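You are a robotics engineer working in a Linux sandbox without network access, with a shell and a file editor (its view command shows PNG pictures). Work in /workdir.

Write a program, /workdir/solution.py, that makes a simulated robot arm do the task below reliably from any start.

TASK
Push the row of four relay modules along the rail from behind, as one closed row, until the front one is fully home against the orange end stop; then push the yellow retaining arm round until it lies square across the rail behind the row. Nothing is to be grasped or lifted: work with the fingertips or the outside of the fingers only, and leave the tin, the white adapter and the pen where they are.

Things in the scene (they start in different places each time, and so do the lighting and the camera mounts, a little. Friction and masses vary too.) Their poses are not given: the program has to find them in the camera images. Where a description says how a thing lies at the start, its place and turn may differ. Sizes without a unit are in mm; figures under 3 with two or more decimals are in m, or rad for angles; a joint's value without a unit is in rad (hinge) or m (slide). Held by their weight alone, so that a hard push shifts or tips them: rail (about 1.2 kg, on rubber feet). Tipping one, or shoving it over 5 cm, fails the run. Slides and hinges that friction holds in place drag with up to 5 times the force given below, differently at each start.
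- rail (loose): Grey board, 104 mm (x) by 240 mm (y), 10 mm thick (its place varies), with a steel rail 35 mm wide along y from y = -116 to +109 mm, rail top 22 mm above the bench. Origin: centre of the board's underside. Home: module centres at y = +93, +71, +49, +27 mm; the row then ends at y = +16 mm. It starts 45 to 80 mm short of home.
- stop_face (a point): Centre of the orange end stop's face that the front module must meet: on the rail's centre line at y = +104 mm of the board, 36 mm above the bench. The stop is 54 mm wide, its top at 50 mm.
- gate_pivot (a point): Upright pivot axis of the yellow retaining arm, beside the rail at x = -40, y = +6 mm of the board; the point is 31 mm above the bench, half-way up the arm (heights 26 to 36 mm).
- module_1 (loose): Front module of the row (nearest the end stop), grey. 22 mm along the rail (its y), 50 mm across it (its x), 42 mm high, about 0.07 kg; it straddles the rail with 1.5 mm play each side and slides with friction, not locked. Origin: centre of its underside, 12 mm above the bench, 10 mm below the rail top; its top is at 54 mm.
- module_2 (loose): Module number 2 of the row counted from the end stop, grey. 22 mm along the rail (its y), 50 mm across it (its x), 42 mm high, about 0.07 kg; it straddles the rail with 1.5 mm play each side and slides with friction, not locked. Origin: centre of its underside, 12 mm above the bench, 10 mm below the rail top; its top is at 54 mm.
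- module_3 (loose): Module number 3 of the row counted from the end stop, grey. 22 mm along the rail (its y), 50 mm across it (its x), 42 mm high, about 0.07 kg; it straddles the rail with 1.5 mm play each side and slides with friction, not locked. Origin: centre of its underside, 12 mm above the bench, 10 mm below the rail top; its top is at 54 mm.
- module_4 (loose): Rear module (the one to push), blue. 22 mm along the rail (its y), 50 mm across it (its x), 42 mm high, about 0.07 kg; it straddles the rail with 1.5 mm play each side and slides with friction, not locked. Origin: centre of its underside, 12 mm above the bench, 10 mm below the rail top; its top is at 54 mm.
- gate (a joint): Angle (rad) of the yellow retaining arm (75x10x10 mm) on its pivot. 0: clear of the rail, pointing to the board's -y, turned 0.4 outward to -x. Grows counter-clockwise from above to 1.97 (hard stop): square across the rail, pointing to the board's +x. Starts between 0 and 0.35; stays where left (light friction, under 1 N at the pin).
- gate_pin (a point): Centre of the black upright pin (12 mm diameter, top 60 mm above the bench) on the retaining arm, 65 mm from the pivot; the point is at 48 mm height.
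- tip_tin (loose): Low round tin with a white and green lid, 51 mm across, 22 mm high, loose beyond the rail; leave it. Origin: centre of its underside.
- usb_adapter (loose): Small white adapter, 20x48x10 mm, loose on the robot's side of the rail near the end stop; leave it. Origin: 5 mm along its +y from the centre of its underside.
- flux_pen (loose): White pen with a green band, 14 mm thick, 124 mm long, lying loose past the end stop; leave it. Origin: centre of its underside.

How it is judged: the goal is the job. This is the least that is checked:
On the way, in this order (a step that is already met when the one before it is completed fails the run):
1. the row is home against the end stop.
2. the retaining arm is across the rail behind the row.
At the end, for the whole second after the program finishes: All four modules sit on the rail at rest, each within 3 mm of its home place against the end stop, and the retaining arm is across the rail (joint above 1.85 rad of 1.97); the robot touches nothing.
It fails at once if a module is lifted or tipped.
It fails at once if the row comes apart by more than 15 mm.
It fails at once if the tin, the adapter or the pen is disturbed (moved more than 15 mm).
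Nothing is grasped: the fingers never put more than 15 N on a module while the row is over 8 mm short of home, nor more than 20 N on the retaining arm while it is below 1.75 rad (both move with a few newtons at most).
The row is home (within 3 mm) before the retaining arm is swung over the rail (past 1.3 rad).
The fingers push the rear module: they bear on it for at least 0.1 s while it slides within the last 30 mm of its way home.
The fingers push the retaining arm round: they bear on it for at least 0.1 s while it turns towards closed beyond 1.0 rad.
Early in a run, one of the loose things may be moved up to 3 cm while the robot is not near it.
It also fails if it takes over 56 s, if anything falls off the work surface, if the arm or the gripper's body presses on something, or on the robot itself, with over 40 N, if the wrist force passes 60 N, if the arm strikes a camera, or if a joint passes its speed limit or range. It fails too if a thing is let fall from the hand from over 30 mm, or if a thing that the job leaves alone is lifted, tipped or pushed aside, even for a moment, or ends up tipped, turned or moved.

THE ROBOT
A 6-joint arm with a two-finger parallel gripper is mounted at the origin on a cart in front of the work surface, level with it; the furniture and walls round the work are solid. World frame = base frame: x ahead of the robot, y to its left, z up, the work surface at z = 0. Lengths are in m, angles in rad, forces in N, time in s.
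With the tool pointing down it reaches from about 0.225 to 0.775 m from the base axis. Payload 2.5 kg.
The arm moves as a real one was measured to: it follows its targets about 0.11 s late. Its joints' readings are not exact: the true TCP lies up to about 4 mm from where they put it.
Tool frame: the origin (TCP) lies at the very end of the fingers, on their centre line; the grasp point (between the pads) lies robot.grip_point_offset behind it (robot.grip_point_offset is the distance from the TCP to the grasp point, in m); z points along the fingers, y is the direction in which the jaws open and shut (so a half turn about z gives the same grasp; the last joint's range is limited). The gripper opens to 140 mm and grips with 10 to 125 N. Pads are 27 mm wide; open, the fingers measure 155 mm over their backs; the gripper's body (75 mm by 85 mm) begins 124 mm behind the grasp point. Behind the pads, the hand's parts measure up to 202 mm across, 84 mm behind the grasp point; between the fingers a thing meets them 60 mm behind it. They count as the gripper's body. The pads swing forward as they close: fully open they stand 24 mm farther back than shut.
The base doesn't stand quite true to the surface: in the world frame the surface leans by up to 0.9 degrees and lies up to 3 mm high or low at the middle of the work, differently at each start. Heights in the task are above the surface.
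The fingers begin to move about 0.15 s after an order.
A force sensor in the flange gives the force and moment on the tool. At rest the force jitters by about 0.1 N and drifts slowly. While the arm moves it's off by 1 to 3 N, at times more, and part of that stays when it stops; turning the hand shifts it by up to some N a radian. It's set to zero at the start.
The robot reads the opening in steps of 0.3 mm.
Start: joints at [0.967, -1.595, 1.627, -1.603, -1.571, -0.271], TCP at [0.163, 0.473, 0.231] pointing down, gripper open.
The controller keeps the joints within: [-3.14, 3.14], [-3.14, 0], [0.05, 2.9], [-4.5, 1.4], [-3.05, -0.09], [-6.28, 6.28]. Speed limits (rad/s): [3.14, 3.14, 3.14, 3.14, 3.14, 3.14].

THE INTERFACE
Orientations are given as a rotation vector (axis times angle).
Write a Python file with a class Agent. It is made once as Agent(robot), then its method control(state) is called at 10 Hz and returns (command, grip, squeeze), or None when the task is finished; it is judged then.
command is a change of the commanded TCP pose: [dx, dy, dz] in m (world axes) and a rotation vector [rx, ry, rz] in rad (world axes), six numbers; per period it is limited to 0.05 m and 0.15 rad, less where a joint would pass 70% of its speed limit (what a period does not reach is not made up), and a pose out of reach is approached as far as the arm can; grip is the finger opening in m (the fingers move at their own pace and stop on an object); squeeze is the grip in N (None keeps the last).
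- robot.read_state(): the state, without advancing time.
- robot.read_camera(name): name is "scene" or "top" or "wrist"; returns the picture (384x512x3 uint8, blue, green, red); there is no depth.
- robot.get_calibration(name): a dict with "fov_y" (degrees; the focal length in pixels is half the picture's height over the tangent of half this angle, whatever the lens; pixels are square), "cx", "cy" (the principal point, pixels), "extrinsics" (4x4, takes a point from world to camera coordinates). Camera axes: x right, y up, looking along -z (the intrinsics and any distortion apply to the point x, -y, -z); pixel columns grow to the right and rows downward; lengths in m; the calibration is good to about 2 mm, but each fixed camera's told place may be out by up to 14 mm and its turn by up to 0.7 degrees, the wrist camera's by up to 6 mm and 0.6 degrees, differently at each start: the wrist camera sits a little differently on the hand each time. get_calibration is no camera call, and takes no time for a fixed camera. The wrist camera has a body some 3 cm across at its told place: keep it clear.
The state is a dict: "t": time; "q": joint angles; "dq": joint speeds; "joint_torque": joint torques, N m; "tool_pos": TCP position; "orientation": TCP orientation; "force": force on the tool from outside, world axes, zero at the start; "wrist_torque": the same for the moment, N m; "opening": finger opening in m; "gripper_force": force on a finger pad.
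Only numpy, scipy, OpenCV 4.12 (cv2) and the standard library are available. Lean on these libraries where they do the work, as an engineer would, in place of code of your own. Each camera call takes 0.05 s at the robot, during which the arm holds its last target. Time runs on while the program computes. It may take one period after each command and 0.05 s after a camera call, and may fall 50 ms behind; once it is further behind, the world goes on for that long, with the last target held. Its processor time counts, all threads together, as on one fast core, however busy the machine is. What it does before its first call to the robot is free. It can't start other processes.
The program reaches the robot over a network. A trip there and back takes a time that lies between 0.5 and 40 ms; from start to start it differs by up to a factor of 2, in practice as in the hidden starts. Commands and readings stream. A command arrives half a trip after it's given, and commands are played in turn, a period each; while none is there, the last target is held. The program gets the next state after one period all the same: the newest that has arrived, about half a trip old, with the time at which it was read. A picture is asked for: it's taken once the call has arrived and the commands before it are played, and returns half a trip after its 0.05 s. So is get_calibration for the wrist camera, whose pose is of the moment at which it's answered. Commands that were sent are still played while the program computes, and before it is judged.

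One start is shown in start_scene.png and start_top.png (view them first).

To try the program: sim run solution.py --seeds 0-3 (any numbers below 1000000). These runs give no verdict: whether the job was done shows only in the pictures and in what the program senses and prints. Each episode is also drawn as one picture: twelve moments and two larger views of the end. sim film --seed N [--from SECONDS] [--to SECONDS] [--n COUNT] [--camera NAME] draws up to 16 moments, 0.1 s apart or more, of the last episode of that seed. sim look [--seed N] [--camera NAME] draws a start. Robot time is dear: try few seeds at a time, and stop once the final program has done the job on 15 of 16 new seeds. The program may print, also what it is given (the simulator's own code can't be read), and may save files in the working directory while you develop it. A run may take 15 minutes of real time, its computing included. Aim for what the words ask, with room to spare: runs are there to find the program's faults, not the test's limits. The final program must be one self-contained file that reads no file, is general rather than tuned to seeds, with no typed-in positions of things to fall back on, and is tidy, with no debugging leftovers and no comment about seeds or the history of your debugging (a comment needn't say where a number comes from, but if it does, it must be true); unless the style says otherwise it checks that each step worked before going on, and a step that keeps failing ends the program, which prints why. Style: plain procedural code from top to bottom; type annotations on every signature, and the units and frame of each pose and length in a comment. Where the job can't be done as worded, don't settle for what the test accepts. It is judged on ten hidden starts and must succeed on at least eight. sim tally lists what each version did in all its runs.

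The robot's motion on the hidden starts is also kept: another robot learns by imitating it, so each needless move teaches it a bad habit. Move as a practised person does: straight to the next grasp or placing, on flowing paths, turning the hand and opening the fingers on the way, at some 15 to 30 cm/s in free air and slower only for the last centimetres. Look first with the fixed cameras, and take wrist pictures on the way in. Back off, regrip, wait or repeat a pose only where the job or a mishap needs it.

View /workdir/start_scene.png

View /workdir/start_top.png

```bash
cd /workdir; ls -la; sim --help; sim run --help; sim look --help; sim film --help; python3 -V; nproc
```

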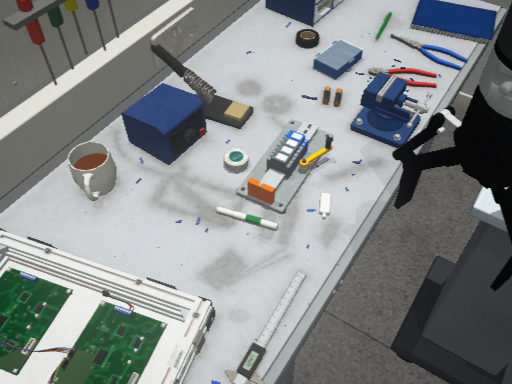

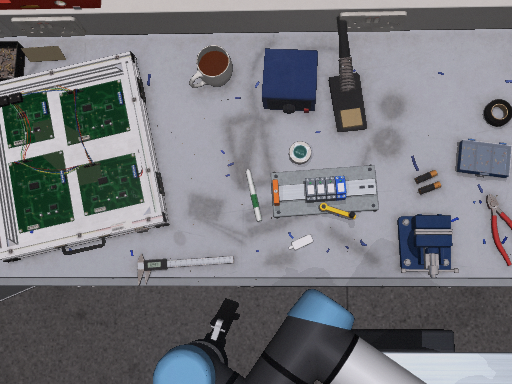

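```text
total 592
drwxr-xr-x  3 agent agent   4096 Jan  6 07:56 .
drwxr-xr-x 23 root  root    4096 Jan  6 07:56 ..
drwxr-xr-x  2 agent agent   4096 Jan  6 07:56 pics
-rw-r--r--  1 agent agent 286570 Jan  1  1970 start_scene.png
-rw-r--r--  1 agent agent 306041 Jan  1  1970 start_top.png
usage: sim [-h] {run,look,film,tally} ...

positional arguments:
  {run,look,film,tally}

options:
  -h, --help            show this help message and exit
usage: sim run [-h] [--seeds SEEDS] [--film] program

positional arguments:
  program

options:
  -h, --help     show this help message and exit
  --seeds SEEDS
  --film
usage: sim look [-h] [--seed SEED] [--camera CAMERA]

options:
  -h, --help       show this help message and exit
  --seed SEED
  --camera CAMERA
usage: sim film [-h] [--seed SEED] [--from START] [--to STOP] [--n N]
                [--camera CAMERA]

options:
  -h, --help       show this help message and exit
  --seed SEED
  --from START
  --to STOP
  --n N
  --camera CAMERA
Python 3.13.15
4
```

```bash
cd /workdir; for s in 0 1 2 3 4 5; do sim look --seed $s --camera top; done; sim look --seed 0 --camera wrist; sim look --seed 0; ls pics; sim tally; python3 -c "import matplotlib"
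```

```text
picture: /workdir/pics/look_1.png
picture: /workdir/pics/look_2.png
picture: /workdir/pics/look_3.png
picture: /workdir/pics/look_4.png
picture: /workdir/pics/look_5.png
picture: /workdir/pics/look_6.png
picture: /workdir/pics/look_7.png
picture: /workdir/pics/look_8.png
look_1.png
look_2.png
look_3.png
look_4.png
look_5.png
look_6.png
look_7.png
look_8.png
no runs yet
Traceback (most recent call last):
  File "<string>", line 1, in <module>
    import matplotlib
ModuleNotFoundError: No module named 'matplotlib'
```

```bash
cd /workdir; python3 -c "
import cv2,numpy as np
im=[cv2.imread(f'pics/look_{i}.png') for i in range(1,9)]
print([i.shape for i in im])
im=[cv2.resize(i,(512,384)) for i in im]+[im[0][:384,:512]*0]
cv2.imwrite('m.png',np.vstack([np.hstack(im[i:i+3]) for i in (0,3,6)]))"
```

View /workdir/m.png

```text
[(384, 512, 3), (384, 512, 3), (384, 512, 3), (384, 512, 3), (384, 512, 3), (384, 512, 3), (384, 512, 3), (384, 512, 3)]
```

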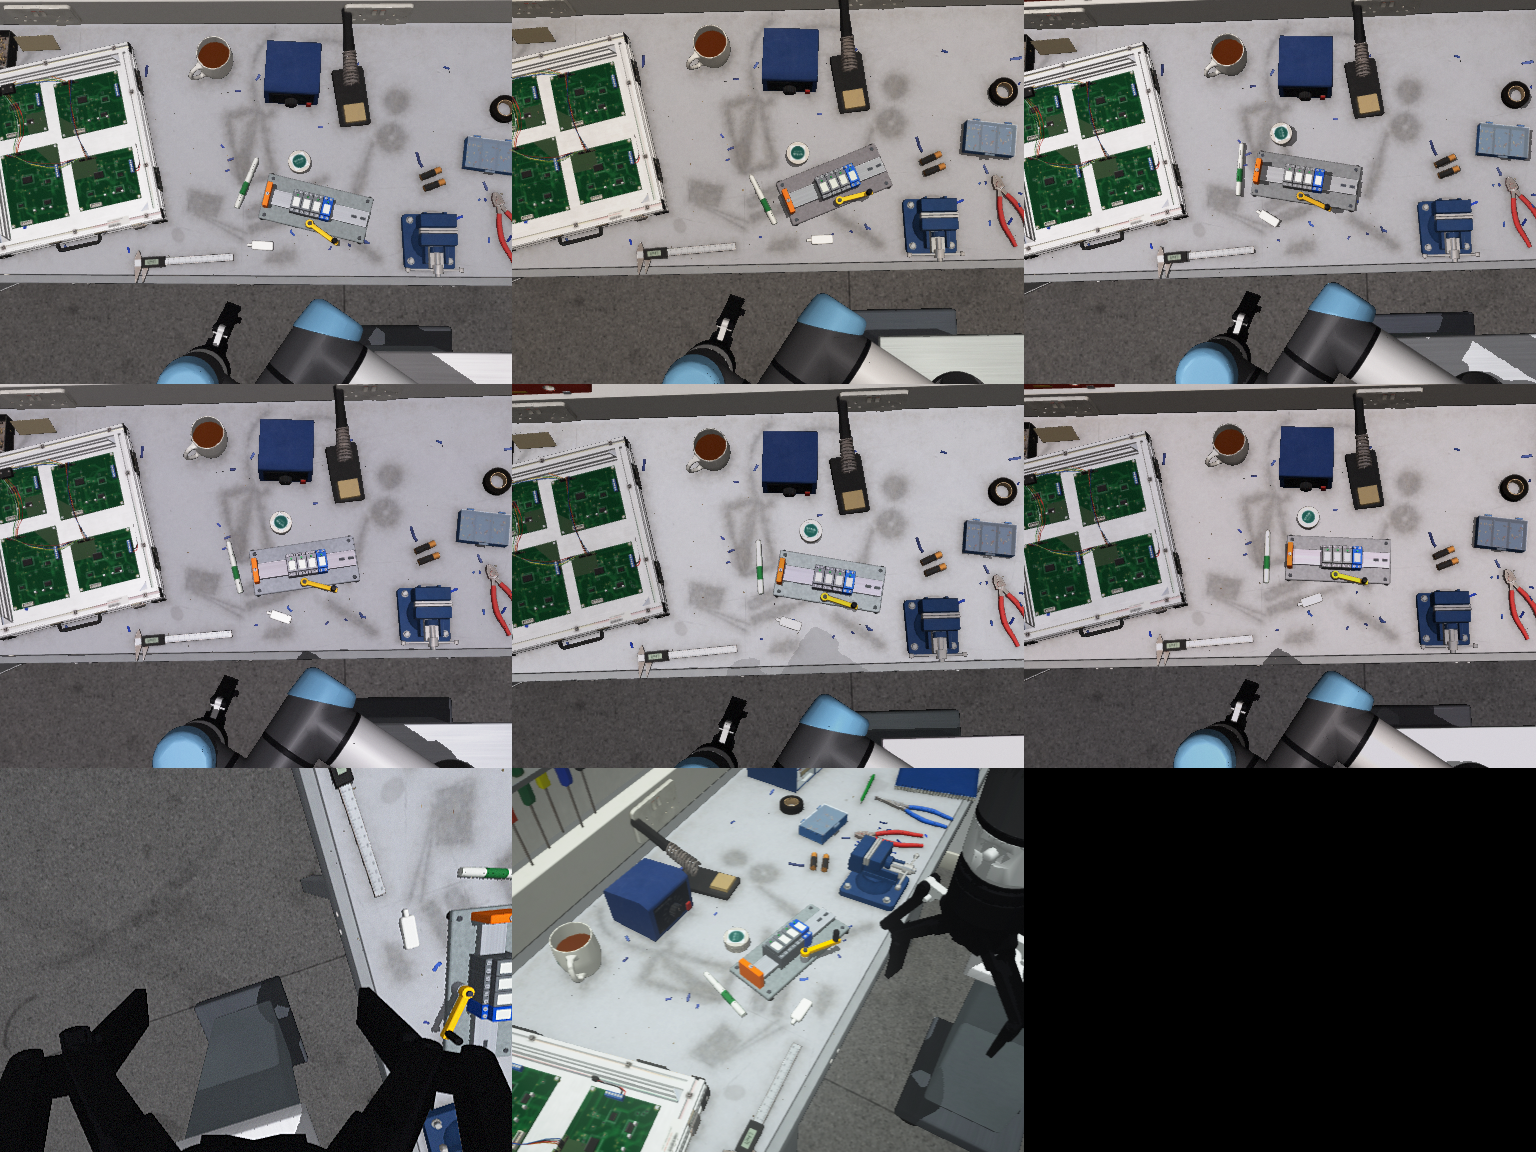

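```bash
cd /workdir; mkdir -p d; cat > probe.py <<'E'
import numpy as np, cv2, pickle, time
np.set_printoptions(precision=4,suppress=True)
class Agent:
    def __init__(s,robot):
        s.r=robot; s.n=0
        print(robot.grip_point_offset, [a for a in dir(robot) if not a.startswith('_')])
        print(robot.read_state())
        for c in ('scene','top','wrist'): print(c,robot.get_calibration(c))
    def control(s,st):
        return None
E
sim run probe.py --seeds 0
```

```text
seed 0: ran (1.32 s)
  peaks (forces smoothed over 0.04 s; joint_speed as a share of its limit): {'wrist_N': 0.02, 'joint_speed': 0.0}
  printed:
    0.0188 ['IKError', 'get_calibration', 'grip_point_offset', 'read_camera', 'read_state']
    {'t': 0.0, 'q': array([ 0.9667, -1.5945,  1.6272, -1.6035, -1.5708, -0.2713]), 'dq': array([ 0.0004, -0.    , -0.0008, -0.0002, -0.0008,  0.0001]), 'joint_torque': array([ -0.0037, -22.6226, -23.7092,  -2.6459,  -0.0117,   0.0026]), 'tool_pos': array([0.1633, 0.4726, 0.2312]), 'orientation': array([2.5587, 1.8228, 0.    ]), 'force': array([0., 0., 0.]), 'wrist_torque': array([-0.    , -0.0007,  0.0004]), 'gripper_force': 0.0, 'opening': 0.140007}
    scene {'fov_y': 41.63630530145193, 'cx': 259.9300323553201, 'cy': 188.5773826168259, 'extrinsics': array([[-0.8737, -0.486 , -0.019 ,  0.57  ],
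           [ 0.3695, -0.6887,  0.6239,  0.0413],
           [-0.3163,  0.538 ,  0.7813, -1.0109],
           [ 0.    ,  0.    ,  0.    ,  1.    ]])}
    top {'fov_y': 34.91498524130641, 'cx': 268.4584648866964, 'cy': 193.5453285916572, 'extrinsics': array([[-0.0032, -0.9995, -0.0306,  0.3938],
           [ 0.9883, -0.0078,  0.1521, -0.4938],
           [-0.1522, -0.0298,  0.9879, -1.2936],
           [ 0.    ,  0.    ,  0.    ,  1.    ]])}
    wrist {'fov_y': 62.25181602262105, 'cx': 254.59013126650615, 'cy': 187.13493202260858, 'extrinsics': array([[ 0.9451, -0.3269,  0.0008, -0.0033],
           [ 0.3172,  0.9164, -0.2442, -0.4521],
           [ 0.0791,  0.231 ,  0.9697, -0.5828],
           [ 0.    ,  0.    ,  0.    ,  1.    ]])}
1 run
```

```bash
cd /workdir; python3 -c "
import cv2,numpy as np
im=[cv2.imread(f'pics/look_{i}.png')[130:260,220:400] for i in range(1,7)]
im=[cv2.resize(i,None,fx=4,fy=4,interpolation=cv2.INTER_CUBIC) for i in im]
cv2.imwrite('m.png',np.vstack([np.hstack(im[i:i+2]) for i in (0,2,4)]))"
```

View /workdir/m.png

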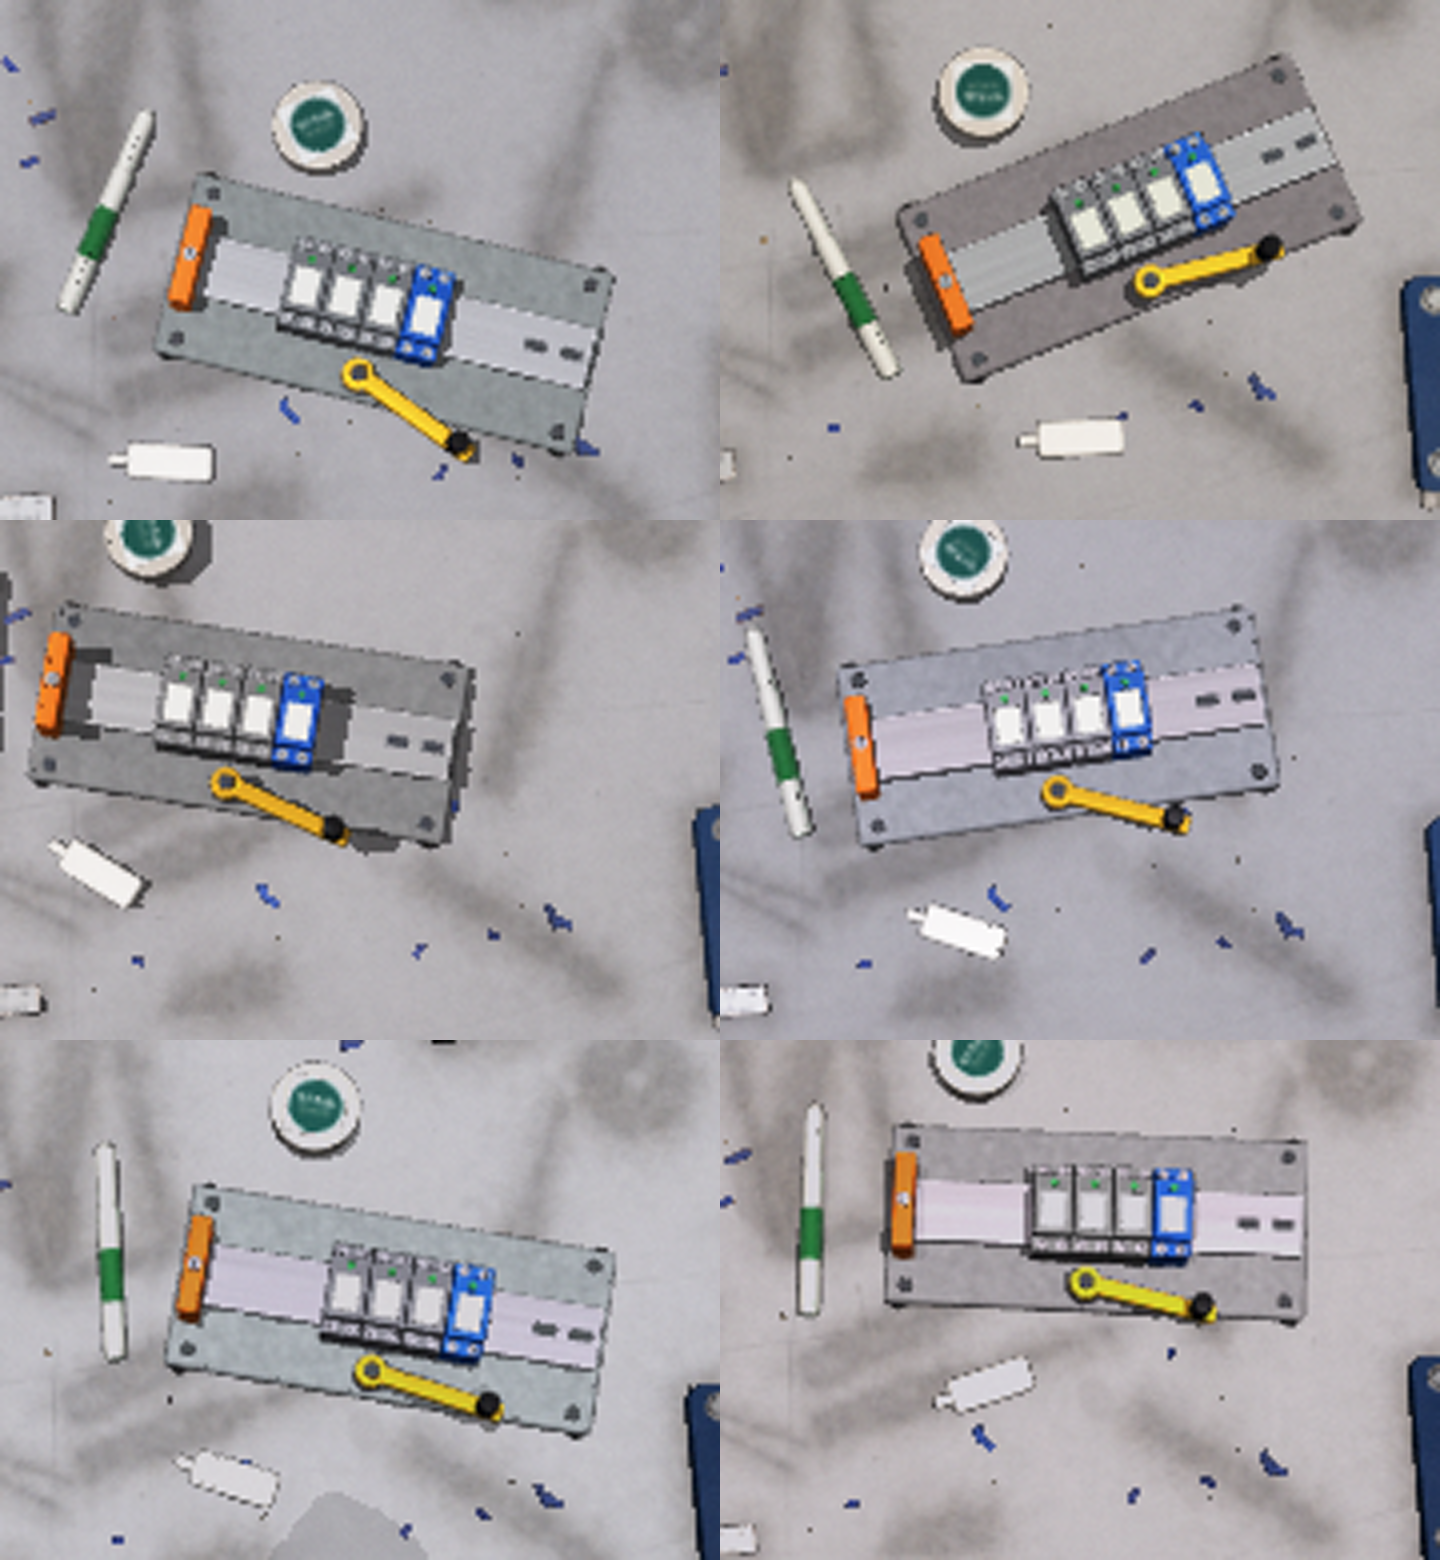

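```bash
cd /workdir; cat > probe.py <<'E'
import numpy as np, cv2, pickle, time
from scipy.spatial.transform import Rotation as Rot
np.set_printoptions(precision=4,suppress=True)
def back(cal,uv,z):
    f=192/np.tan(np.radians(cal['fov_y'])/2);T=np.linalg.inv(cal['extrinsics'])
    d=T[:3,:3]@np.array([(uv[0]-cal['cx'])/f,-(uv[1]-cal['cy'])/f,-1]);return T[:3,3]+d*(z-T[2,3])/d[2]
def blobs(m,mn):
    n,l,s,c=cv2.connectedComponentsWithStats(cv2.morphologyEx(m,cv2.MORPH_CLOSE,np.ones((3,3),np.uint8)));return [c[i] for i in range(1,n) if s[i,4]>mn]
def down(h): return Rot.from_euler('z',h)*Rot.from_rotvec([np.pi,0,0])
class Agent:
    def __init__(s,robot):
        s.r=robot; s.g=s.run(); s.log=[]
    def snap(s,c):
        im=s.r.read_camera(c);cal=s.r.get_calibration(c);s.log.append((c,im,cal,s.r.read_state()));return im,cal
    def go(s,p,h,grip=0.):
        p0,h0=s.p,s.h;n=int(max(np.linalg.norm(p-p0)/.02,abs(h-h0)/.08,4))+2
        for i in range(1,n+1):
            u=i/n;u=u*u*(3-2*u);q=p0+(p-p0)*u;hh=h0+(h-h0)*u
            c=[*(q-s.p),0,0,hh-s.h];s.p,s.h=q,hh
            yield c,grip,20
        for i in range(5): yield [0]*6,grip,20
    def run(s):
        st=s.st;s.p=st['tool_pos'].copy();R=Rot.from_rotvec(st['orientation']).as_matrix();s.h=np.arctan2(R[1,0],R[0,0])
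        im,cal=s.snap('top');s.snap('scene');s.snap('wrist')
        hsv=cv2.cvtColor(im,cv2.COLOR_BGR2HSV)
        O=[back(cal,c,.05) for c in blobs(cv2.inRange(hsv,(6,150,150),(18,255,255)),60)]
        Y=[back(cal,c,.036) for c in blobs(cv2.inRange(hsv,(20,140,150),(35,255,255)),60)]
        B=[back(cal,c,.054) for c in blobs(cv2.inRange(hsv,(100,150,140),(120,255,255)),50)]
        o,y,b=min(((o,y,b) for o in O for y in Y for b in B),key=lambda t:abs(np.linalg.norm(t[0]-t[2])-.145)+np.linalg.norm(t[1]-t[2]))
        d=(o-b)[:2];d/=np.linalg.norm(d);h=np.arctan2(d[1],d[0]);org=o[:2]-d*.109;ex=np.array([d[1],-d[0]])
        print(org,h,o,y,b)
        P=lambda x,y,z:np.array([*(org+ex*x+d*y),z])
        for x,y,z,dh in [(-.08,-.05,.17,0),(-.02,-.09,.12,0),(0,-.10,.085,0),(0,-.0,.085,0),(-.07,-.06,.085,0),(-.02,-.06,.085,.8),(.025,-.02,.085,1.57)]:
            yield from s.go(P(x,y,z),h+dh)
            s.snap('wrist');s.snap('scene')
        s.snap('top')
        pickle.dump(s.log,open('/workdir/d/p_%d.pkl'%int(org[0]*1e4),'wb'))
    def control(s,st):
        s.st=st
        return next(s.g,None)
E
sim run probe.py --seeds 0-2; ls d
```

```text
seed 0: ran (12.62 s)
  peaks (forces smoothed over 0.04 s; joint_speed as a share of its limit): {'wrist_N': 1.29, 'joint_speed': 0.33}
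  printed:
    [0.4679 0.289 ] 1.3106490198618617 [0.496  0.3943 0.05  ] [0.4157 0.2825 0.036 ] [0.4618 0.2661 0.054 ]
seed 1: ran (12.83 s)
  peaks (forces smoothed over 0.04 s; joint_speed as a share of its limit): {'wrist_N': 1.31, 'joint_speed': 0.35}
  printed:
    [0.4753 0.2662] 1.9285439574877383 [0.4371 0.3683 0.05  ] [0.4421 0.2357 0.036 ] [0.4886 0.2305 0.054 ]
seed 2: ran (12.5 s)
  peaks (forces smoothed over 0.04 s; joint_speed as a share of its limit): {'wrist_N': 1.29, 'joint_speed': 0.33}
  printed:
    [0.517  0.3528] 1.3708868909616903 [0.5386 0.4597 0.05  ] [0.4676 0.3423 0.036 ] [0.5108 0.3222 0.054 ]
seed 0 drawn, picture: /workdir/pics/film_4_0.png
seed 1 drawn, picture: /workdir/pics/film_4_1.png
seed 2 drawn, picture: /workdir/pics/film_4_2.png
3 run
p_4679.pkl
p_4752.pkl
p_5169.pkl
```

```bash
cd /workdir; python3 -c "
import cv2,numpy as np,pickle
L=pickle.load(open('d/p_4679.pkl','rb'))
w=[l[1] for l in L if l[0]=='wrist'][1:]
s=[l[1] for l in L if l[0]=='scene']
im=w+[s[3],s[7]]
cv2.imwrite('m.png',np.vstack([np.hstack(im[i:i+3]) for i in (0,3,6)]))
cv2.imwrite('m2.png',cv2.resize(w[2],None,fx=3,fy=3,interpolation=cv2.INTER_CUBIC))
from scipy.spatial.transform import Rotation as Rot
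np.set_printoptions(precision=4,suppress=True)
for f in ('4679','4752'):
 for c,im,cal,st in pickle.load(open(f'd/p_{f}.pkl','rb')):
  if c=='wrist':
    T=np.eye(4);T[:3,:3]=Rot.from_rotvec(st['orientation']).as_matrix();T[:3,3]=st['tool_pos']
    X=np.linalg.inv(T)@np.linalg.inv(cal['extrinsics']);print(st['t'],X[:3,3],Rot.from_matrix(X[:3,:3]).as_rotvec(),st['tool_pos'],st['opening'],st['force'],cal['fov_y'],cal['cx'])
"
```

View /workdir/m.png

View /workdir/m2.png

```text
0.2083 [ 0.0807  0.0031 -0.2236] [2.0896 2.0903 0.2583] [0.1633 0.4726 0.2312] 0.140007 [-0.0161  0.0071  0.0995] 62.25181602262105 254.59013126650615
2.4917 [ 0.0807  0.0031 -0.2236] [2.0896 2.0902 0.2583] [0.3778 0.2613 0.17  ] 0.0 [-0.8717  0.7229 -1.2014] 62.25181602262105 254.59013126650615
3.7417 [ 0.0807  0.0031 -0.2236] [2.0896 2.0902 0.2583] [0.4255 0.2072 0.12  ] 0.0 [-1.5619  0.2711  0.1757] 62.25181602262105 254.59013126650615
4.9917 [ 0.0807  0.0031 -0.2236] [2.0896 2.0902 0.2583] [0.4422 0.1924 0.085 ] 0.0 [-0.7781 -0.1054  0.3853] 62.25181602262105 254.59013126650615
6.3417 [ 0.0807  0.0031 -0.2236] [2.0896 2.0902 0.2583] [0.4679 0.289  0.085 ] 0.0 [-0.2883 -0.1081 -0.7113] 62.25181602262105 254.59013126650615
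7.5833 [ 0.0807  0.0031 -0.2236] [2.0896 2.0902 0.2583] [0.3849 0.249  0.085 ] 0.0 [ 0.0679  0.6705 -0.2334] 62.25181602262105 254.59013126650615
9.4333 [ 0.0807  0.0031 -0.2236] [2.0896 2.0902 0.2583] [0.4332 0.2362 0.085 ] 0.0 [-5.2632 -1.6568 -0.1933] 62.25181602262105 254.59013126650615
11.1833 [ 0.0807  0.0031 -0.2236] [2.0896 2.0903 0.2583] [0.487  0.2633 0.085 ] 0.0 [-6.7691 -4.4201  0.0157] 62.25181602262105 254.59013126650615
0.2 [ 0.0807  0.0031 -0.2236] [2.0896 2.0902 0.2583] [0.1633 0.4726 0.2312] 0.140007 [-0.1349 -0.0869 -0.2234] 62.25181602262105 254.59013126650615
2.875 [ 0.0807  0.0031 -0.2236] [2.0896 2.0902 0.2583] [0.4178 0.1914 0.17  ] 0.0 [ 1.0091  3.3695 -0.3533] 62.25181602262105 254.59013126650615
4.1083 [ 0.0807  0.0031 -0.2236] [2.0896 2.0902 0.2583] [0.488  0.1749 0.12  ] 0.0 [ 1.5352  3.09   -0.6121] 62.25181602262105 254.59013126650615
5.35 [ 0.0807  0.0031 -0.2236] [2.0896 2.0902 0.2583] [0.5103 0.1725 0.085 ] 0.0 [1.5187 2.14   0.5568] 62.25181602262105 254.59013126650615
6.6917 [ 0.0807  0.0031 -0.2236] [2.0896 2.0902 0.2583] [0.4752 0.2662 0.085 ] 0.0 [0.8646 2.666  0.1439] 62.25181602262105 254.59013126650615
7.925 [ 0.0807  0.0031 -0.2236] [2.0896 2.0902 0.2583] [0.4307 0.1855 0.085 ] 0.0 [1.293  2.8106 0.1068] 62.25181602262105 254.59013126650615
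9.6667 [ 0.0807  0.0031 -0.2236] [2.0896 2.0902 0.2583] [0.4775 0.203  0.085 ] 0.0 [0.7563 5.351  0.1517] 62.25181602262105 254.59013126650615
11.4083 [ 0.0807  0.0031 -0.2236] [2.0896 2.0902 0.2583] [0.5057 0.2562 0.085 ] 0.0 [-0.7987  6.518  -0.6612] 62.25181602262105 254.59013126650615
```

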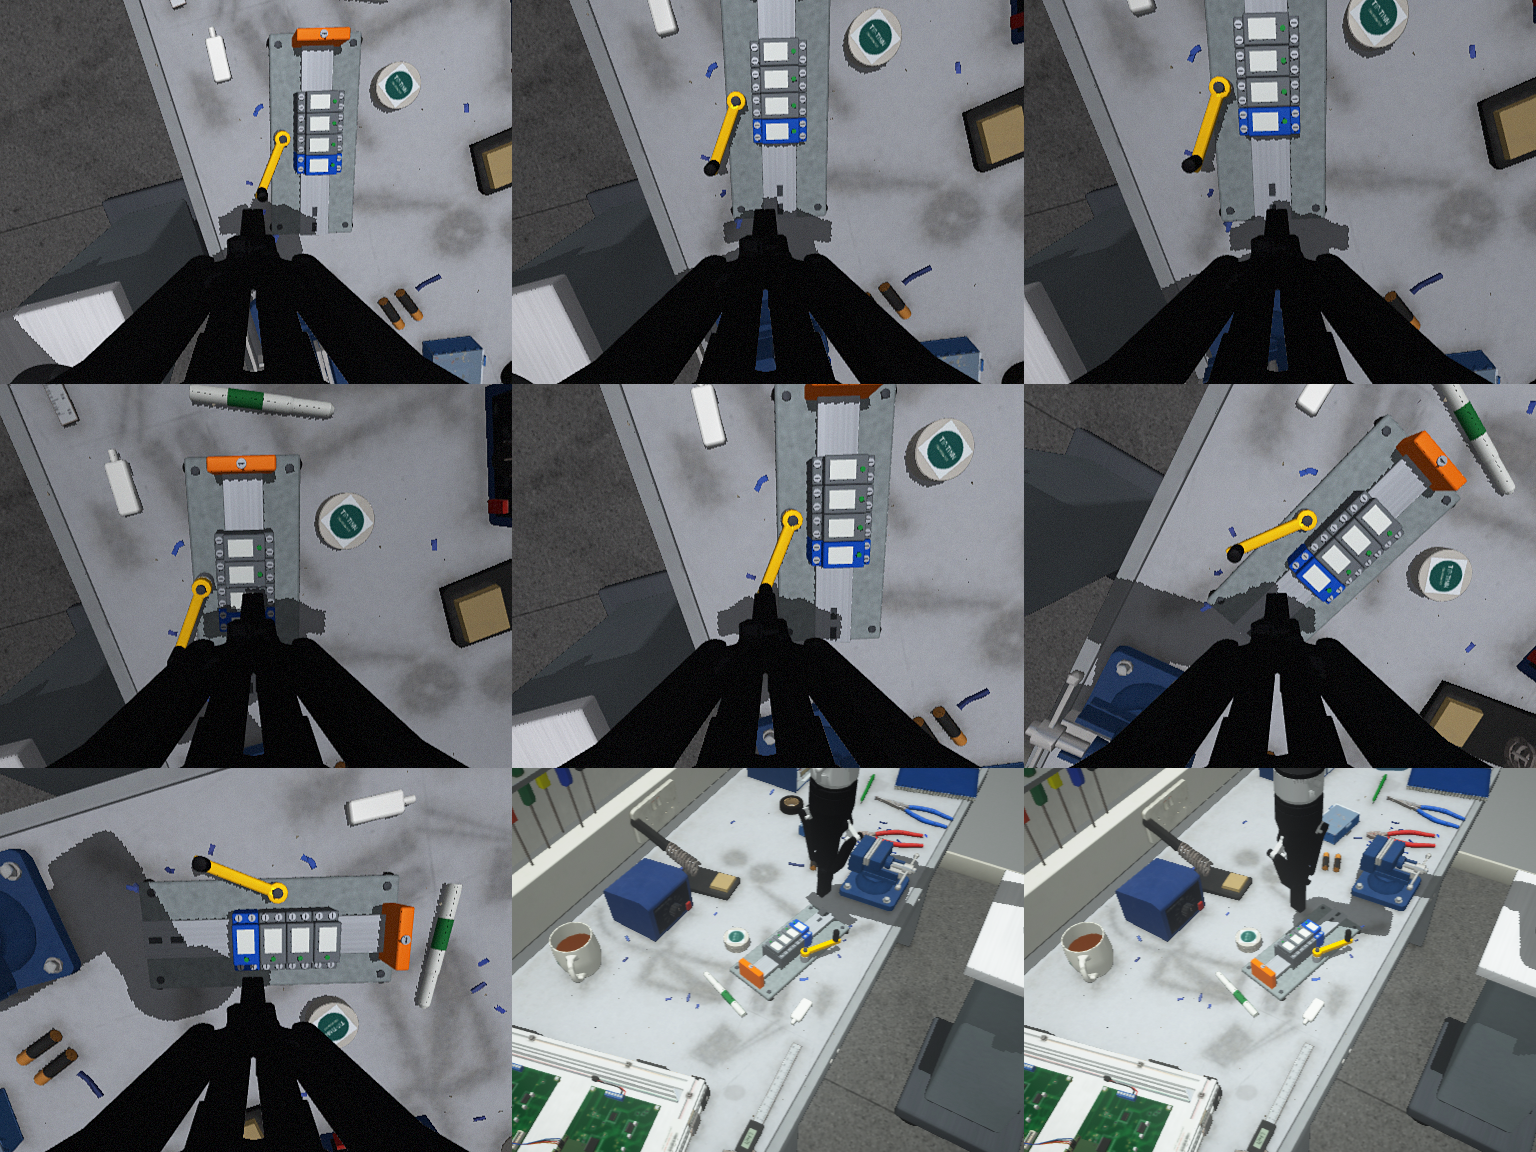

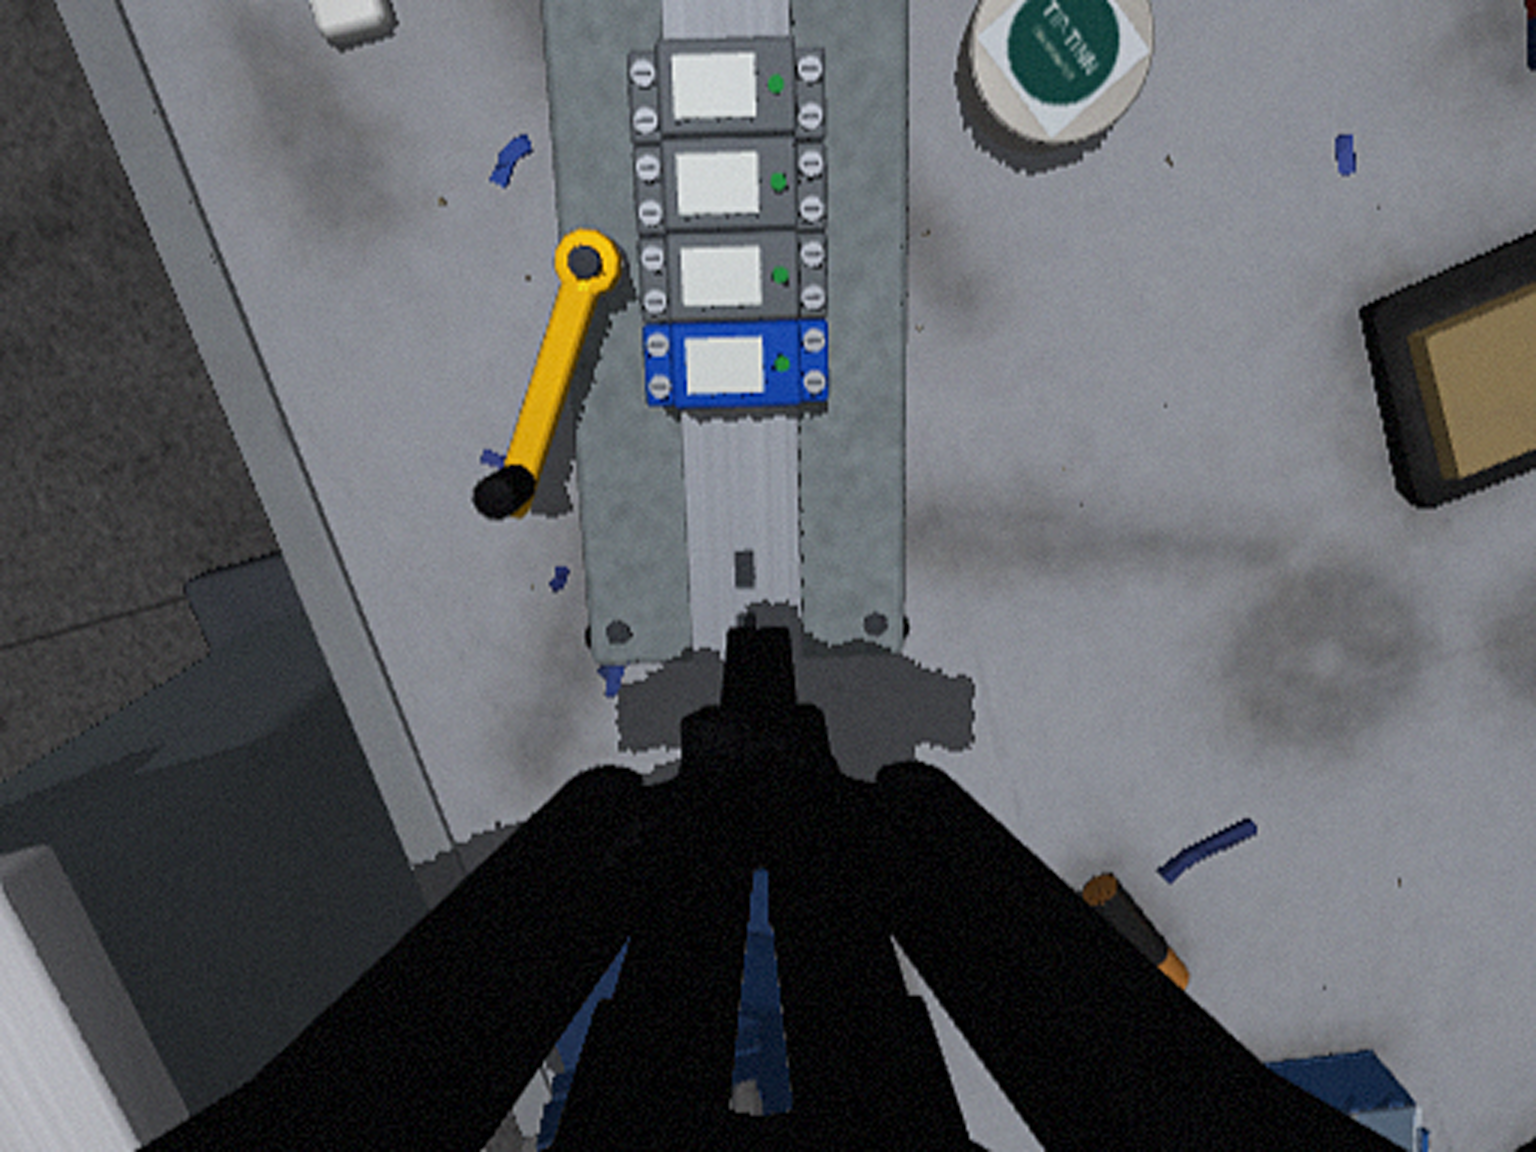

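```bash
cd /workdir; python3 -c "
import cv2,numpy as np,pickle
rows=[]
for f in ('4679','4752','5169'):
  L=pickle.load(open(f'd/p_{f}.pkl','rb'))
  w=[l[1] for l in L if l[0]=='wrist'][1:]
  rows.append(np.hstack([w[0][10:240,230:380],w[3][50:280,170:320],w[6][60:290,170:430]]))
cv2.imwrite('m.png',cv2.resize(np.vstack(rows),None,fx=2.6,fy=2.6,interpolation=cv2.INTER_CUBIC))
"
```

View /workdir/m.png

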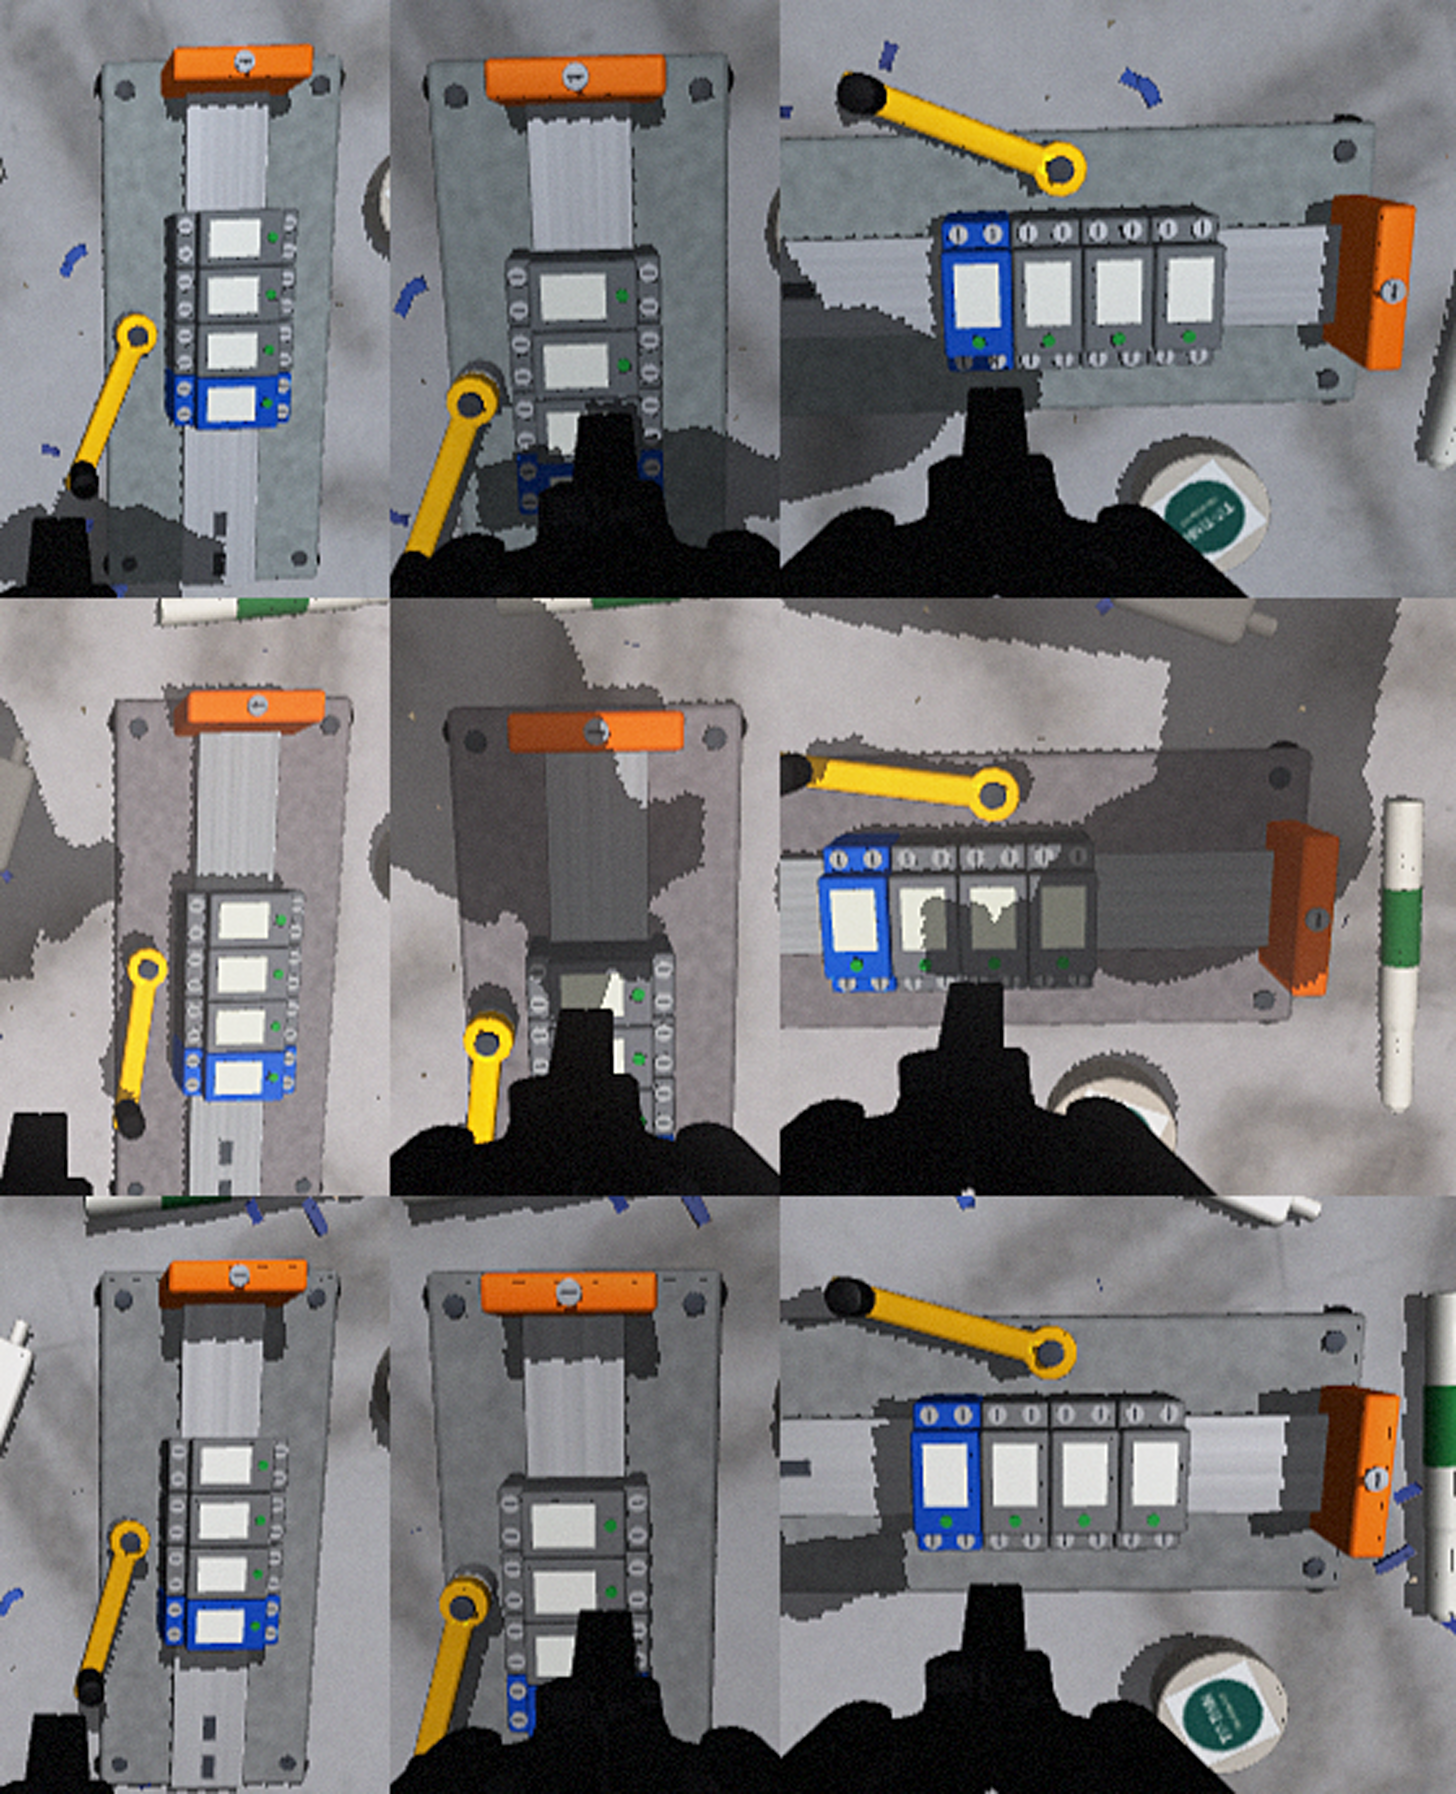

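```bash
cd /workdir; cat > ba.py <<'E'
import cv2,numpy as np,pickle
from scipy.spatial.transform import Rotation as Rot
from scipy.optimize import least_squares
np.set_printoptions(precision=2,suppress=True,linewidth=200)
def comps(m,a,b):
    n,l,s,c=cv2.connectedComponentsWithStats(m);return [(c[i],(l==i).astype(np.uint8),s[i,4]) for i in range(1,n) if a<=s[i,4]<=b]
def hole(m,k):
    cl=cv2.morphologyEx(m,cv2.MORPH_CLOSE,cv2.getStructuringElement(cv2.MORPH_ELLIPSE,(k,k)))
    h=cv2.morphologyEx(cl-m,cv2.MORPH_OPEN,np.ones((3,3),np.uint8))
    c=comps(h,15,300)
    return max(c,key=lambda t:t[2])[0] if c else None
def det(im):
    hsv=cv2.cvtColor(im,cv2.COLOR_BGR2HSV);o={}
    y=comps(cv2.inRange(hsv,(19,130,70),(35,255,255)),250,3000)
    if y: o['piv']=hole(max(y,key=lambda t:hsv[...,1][t[1]>0].mean())[1],15)
    m=cv2.inRange(hsv,(4,150,60),(17,255,255));y=comps(m,350,4000)
    if y:
        b=max(y,key=lambda t:t[2])[1]
        if not b[0].any():o['stop']=hole(b,15)
    g=[c for c in comps(cv2.inRange(hsv,(48,90,30),(80,255,255)),6,50)]
    o['led']=[c[0] for c in g];o['la']=[int(c[2]) for c in g]
    return o
def pose(st):
    T=np.eye(4);T[:3,:3]=Rot.from_rotvec(st['orientation']).as_matrix();T[:3,3]=st['tool_pos'];return T
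def proj(T,cal,P):
    f=192/np.tan(np.radians(cal['fov_y'])/2);p=(P-T[:3,3])@T[:3,:3];return np.array([cal['cx']+f*p[0]/-p[2],cal['cy']-f*p[1]/-p[2]])
def back(T,cal,uv,z):
    f=192/np.tan(np.radians(cal['fov_y'])/2)
    d=T[:3,:3]@np.array([(uv[0]-cal['cx'])/f,-(uv[1]-cal['cy'])/f,-1]);return T[:3,3]+d*(z-T[2,3])/d[2]
if __name__=='__main__':
  for f in ('4679','4752','5169'):
    L=[l for l in pickle.load(open(f'd/p_{f}.pkl','rb')) if l[0]=='wrist'][1:]
    obs=[];P0={}
    for c,im,cal,st in L:
        o=det(im);T=np.linalg.inv(cal['extrinsics']);print(o['la'],o.get('piv'),o.get('stop'), im[225,253], im[215,253])
        for k,z in(('piv',.037),('stop',.051)):
            if o.get(k) is not None: obs.append((k,T,o[k]));P0.setdefault(k,back(T,cal,o[k],z))
        pts=[back(T,cal,u,.055) for u in o['led']]
        if 'l0' not in P0:
            for i,p in enumerate(sorted([p for p in pts if np.linalg.norm(p-P0['piv'])<.09],key=lambda p:p[1])):P0[f'l{i}']=p
        for p,u in zip(pts,o['led']):
            for i in range(4):
                if np.linalg.norm(p-P0[f'l{i}'])<.011:obs.append((f'l{i}',T,u))
    ks=list(P0)
    def res(x):
        D=np.eye(4);D[:3,:3]=Rot.from_rotvec(x[3:6]).as_matrix();D[:3,3]=x[:3]
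        r=[]
        for k,T,u in obs:
            p=proj(T@D,cal,x[7+3*ks.index(k):][:3]);c=np.array([cal['cx'],cal['cy']]);q=p-c
            r+=list(c+q*(1+x[6]*(q@q)/318**2)-u)
        return np.r_[np.array(r)/.3,x[:3]/.003,x[3:6]/.005,x[6]/.1]
    s=least_squares(res,np.r_[np.zeros(7),np.concatenate([P0[k] for k in ks])],loss='soft_l1');x=s.x
    print(f,'rms px',np.sqrt(np.mean(s.fun[:-7]**2))*.3,'dt',x[:3]*1e3,'dr',np.degrees(x[3:6]),'k1',x[6])
    P={k:x[7+3*i:][:3] for i,k in enumerate(ks)}
    d=P['stop']-P['piv'];h=np.arctan2(d[1],d[0])-np.arctan2(103,40);R=Rot.from_euler('z',-h)
    for k in ks:print(k,R.apply(P[k]-P['piv'])*1e3+[-40,6,P['piv'][2]*1e3])
    D=np.eye(4);D[:3,:3]=Rot.from_rotvec(x[3:6]).as_matrix();D[:3,3]=x[:3]
    print('tip pred',proj(T@D,cal,(pose(st)@[.0135,0,0,1])[:3]))
    mx=np.max([l[1].max(2) for l in L],0);dk=mx[190:240,230:280]<35;v=np.where(dk.sum(1)>8)[0][0];print('tip',190+v-.5,[(230+np.where(dk[v+j])[0].mean(),dk[v+j].sum()) for j in (1,10,20)])
E
python3 ba.py
```

```text
[14, 13, 12, 10] [282.76 138.98] [323.56  33.03] [15 12 10] [0 0 0]
[21, 21, 18, 15] [223.28 100.55] None [ 4  8 10] [11 12 10]
[26, 28, 27, 19] [194.56  86.98] None [8 0 7] [0 0 0]
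[21, 22] [200.47 205.51] [240.78  78.98] [11  5  9] [6 0 9]
[26, 25, 23, 17] [280.46 136.4 ] None [12 13 10] [6 3 0]
[23, 24, 20, 15] [282.75 136.41] [417.57  76.35] [7 3 2] [0 0 0]
[21, 18, 21, 20] [277.42 124.83] [405.43 171.47] [ 5 13  0] [0 0 1]
4679 rms px 0.09588576134114514 dt [-2.89  3.41  0.58] dr [ 0.27 -0.36 -0.49] k1 7.053991430983423e-05
piv [-40.     6.    39.31]
stop [  0.34 109.87  52.31]
l0 [ 11.87 -21.73  55.13]
l1 [12.08  0.22 55.7 ]
l2 [12.22 22.52 55.17]
l3 [12.19 44.76 55.54]
tip pred [252.29 207.64]
tip 208.5 [(np.float64(252.5), np.int64(20)), (np.float64(252.5), np.int64(22)), (np.float64(252.5), np.int64(24))]
[14, 12, 11, 9] [286.52 152.4 ] [328.63  50.7 ] [27 22 19] [26 25 26]
[16, 17, 14, 13] [229.04 117.94] None [18 17 17] [26 28 24]
[24, 23, 20, 15] [201.48 107.05] None [25 26 31] [20 19 20]
[21, 18, 6] [206.81 220.93] [248.79 100.84] [25 22 25] [13 15 20]
[22, 19, 19, 15] [285.36 154.45] [342.41  16.37] [25 23 25] [23 20 23]
[19, 16, 18, 14] [270.31 156.7 ] [401.3 102.3] [15 16 20] [22 22 18]
[17, 18, 20, 19] [251.47 135.55] [376.3  182.99] [20 18 24] [24 27 24]
4752 rms px 0.15314892290316648 dt [3.28 2.8  0.52] dr [ 0.21 -0.14 -0.43] k1 -0.0014801513857072707
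piv [-40.     6.    36.63]
stop [  0.36 109.92  49.8 ]
l0 [ 12.19 -38.87  52.15]
l1 [ 12.58 -16.83  51.69]
l2 [12.29  5.54 52.71]
l3 [12.29 27.65 52.52]
tip pred [245.07 206.48]
tip 207.5 [(np.float64(245.0), np.int64(19)), (np.float64(243.75), np.int64(20)), (np.float64(243.5), np.int64(24))]
[12, 13, 11, 8] [279.96 142.68] [321.56  40.03] [7 3 5] [9 4 3]
[17, 17, 18, 11] [220.95 105.76] None [2 4 0] [3 1 8]
[24, 22, 24, 15] [192.06  93.26] None [6 7 4] [9 3 9]
[21, 18] [197.43 208.05] [238.28  86.55] [10  9  8] [ 3 10  6]
[21, 21, 21, 14] [275.72 141.7 ] None [11 12  8] [11  6 10]
[21, 21, 18, 13] [276.21 136.62] [409.36  80.08] [6 0 0] [4 1 0]
[14, 18, 20, 19] [273.62 120.29] [399.07 168.44] [5 3 8] [6 0 6]
5169 rms px 0.09331307874394817 dt [-0.85  4.76  0.65] dr [0.18 0.2  0.09] k1 0.0052169607394153645
piv [-40.    6.   33.2]
stop [  0.33 109.85  46.59]
l0 [ 11.78 -28.3   49.08]
l1 [11.92 -6.2  49.59]
l2 [12.07 16.12 49.32]
l3 [12.06 38.18 49.75]
tip pred [252.4 208.9]
tip 209.5 [(np.float64(252.5), np.int64(20)), (np.float64(252.5), np.int64(22)), (np.float64(251.5), np.int64(24))]
```

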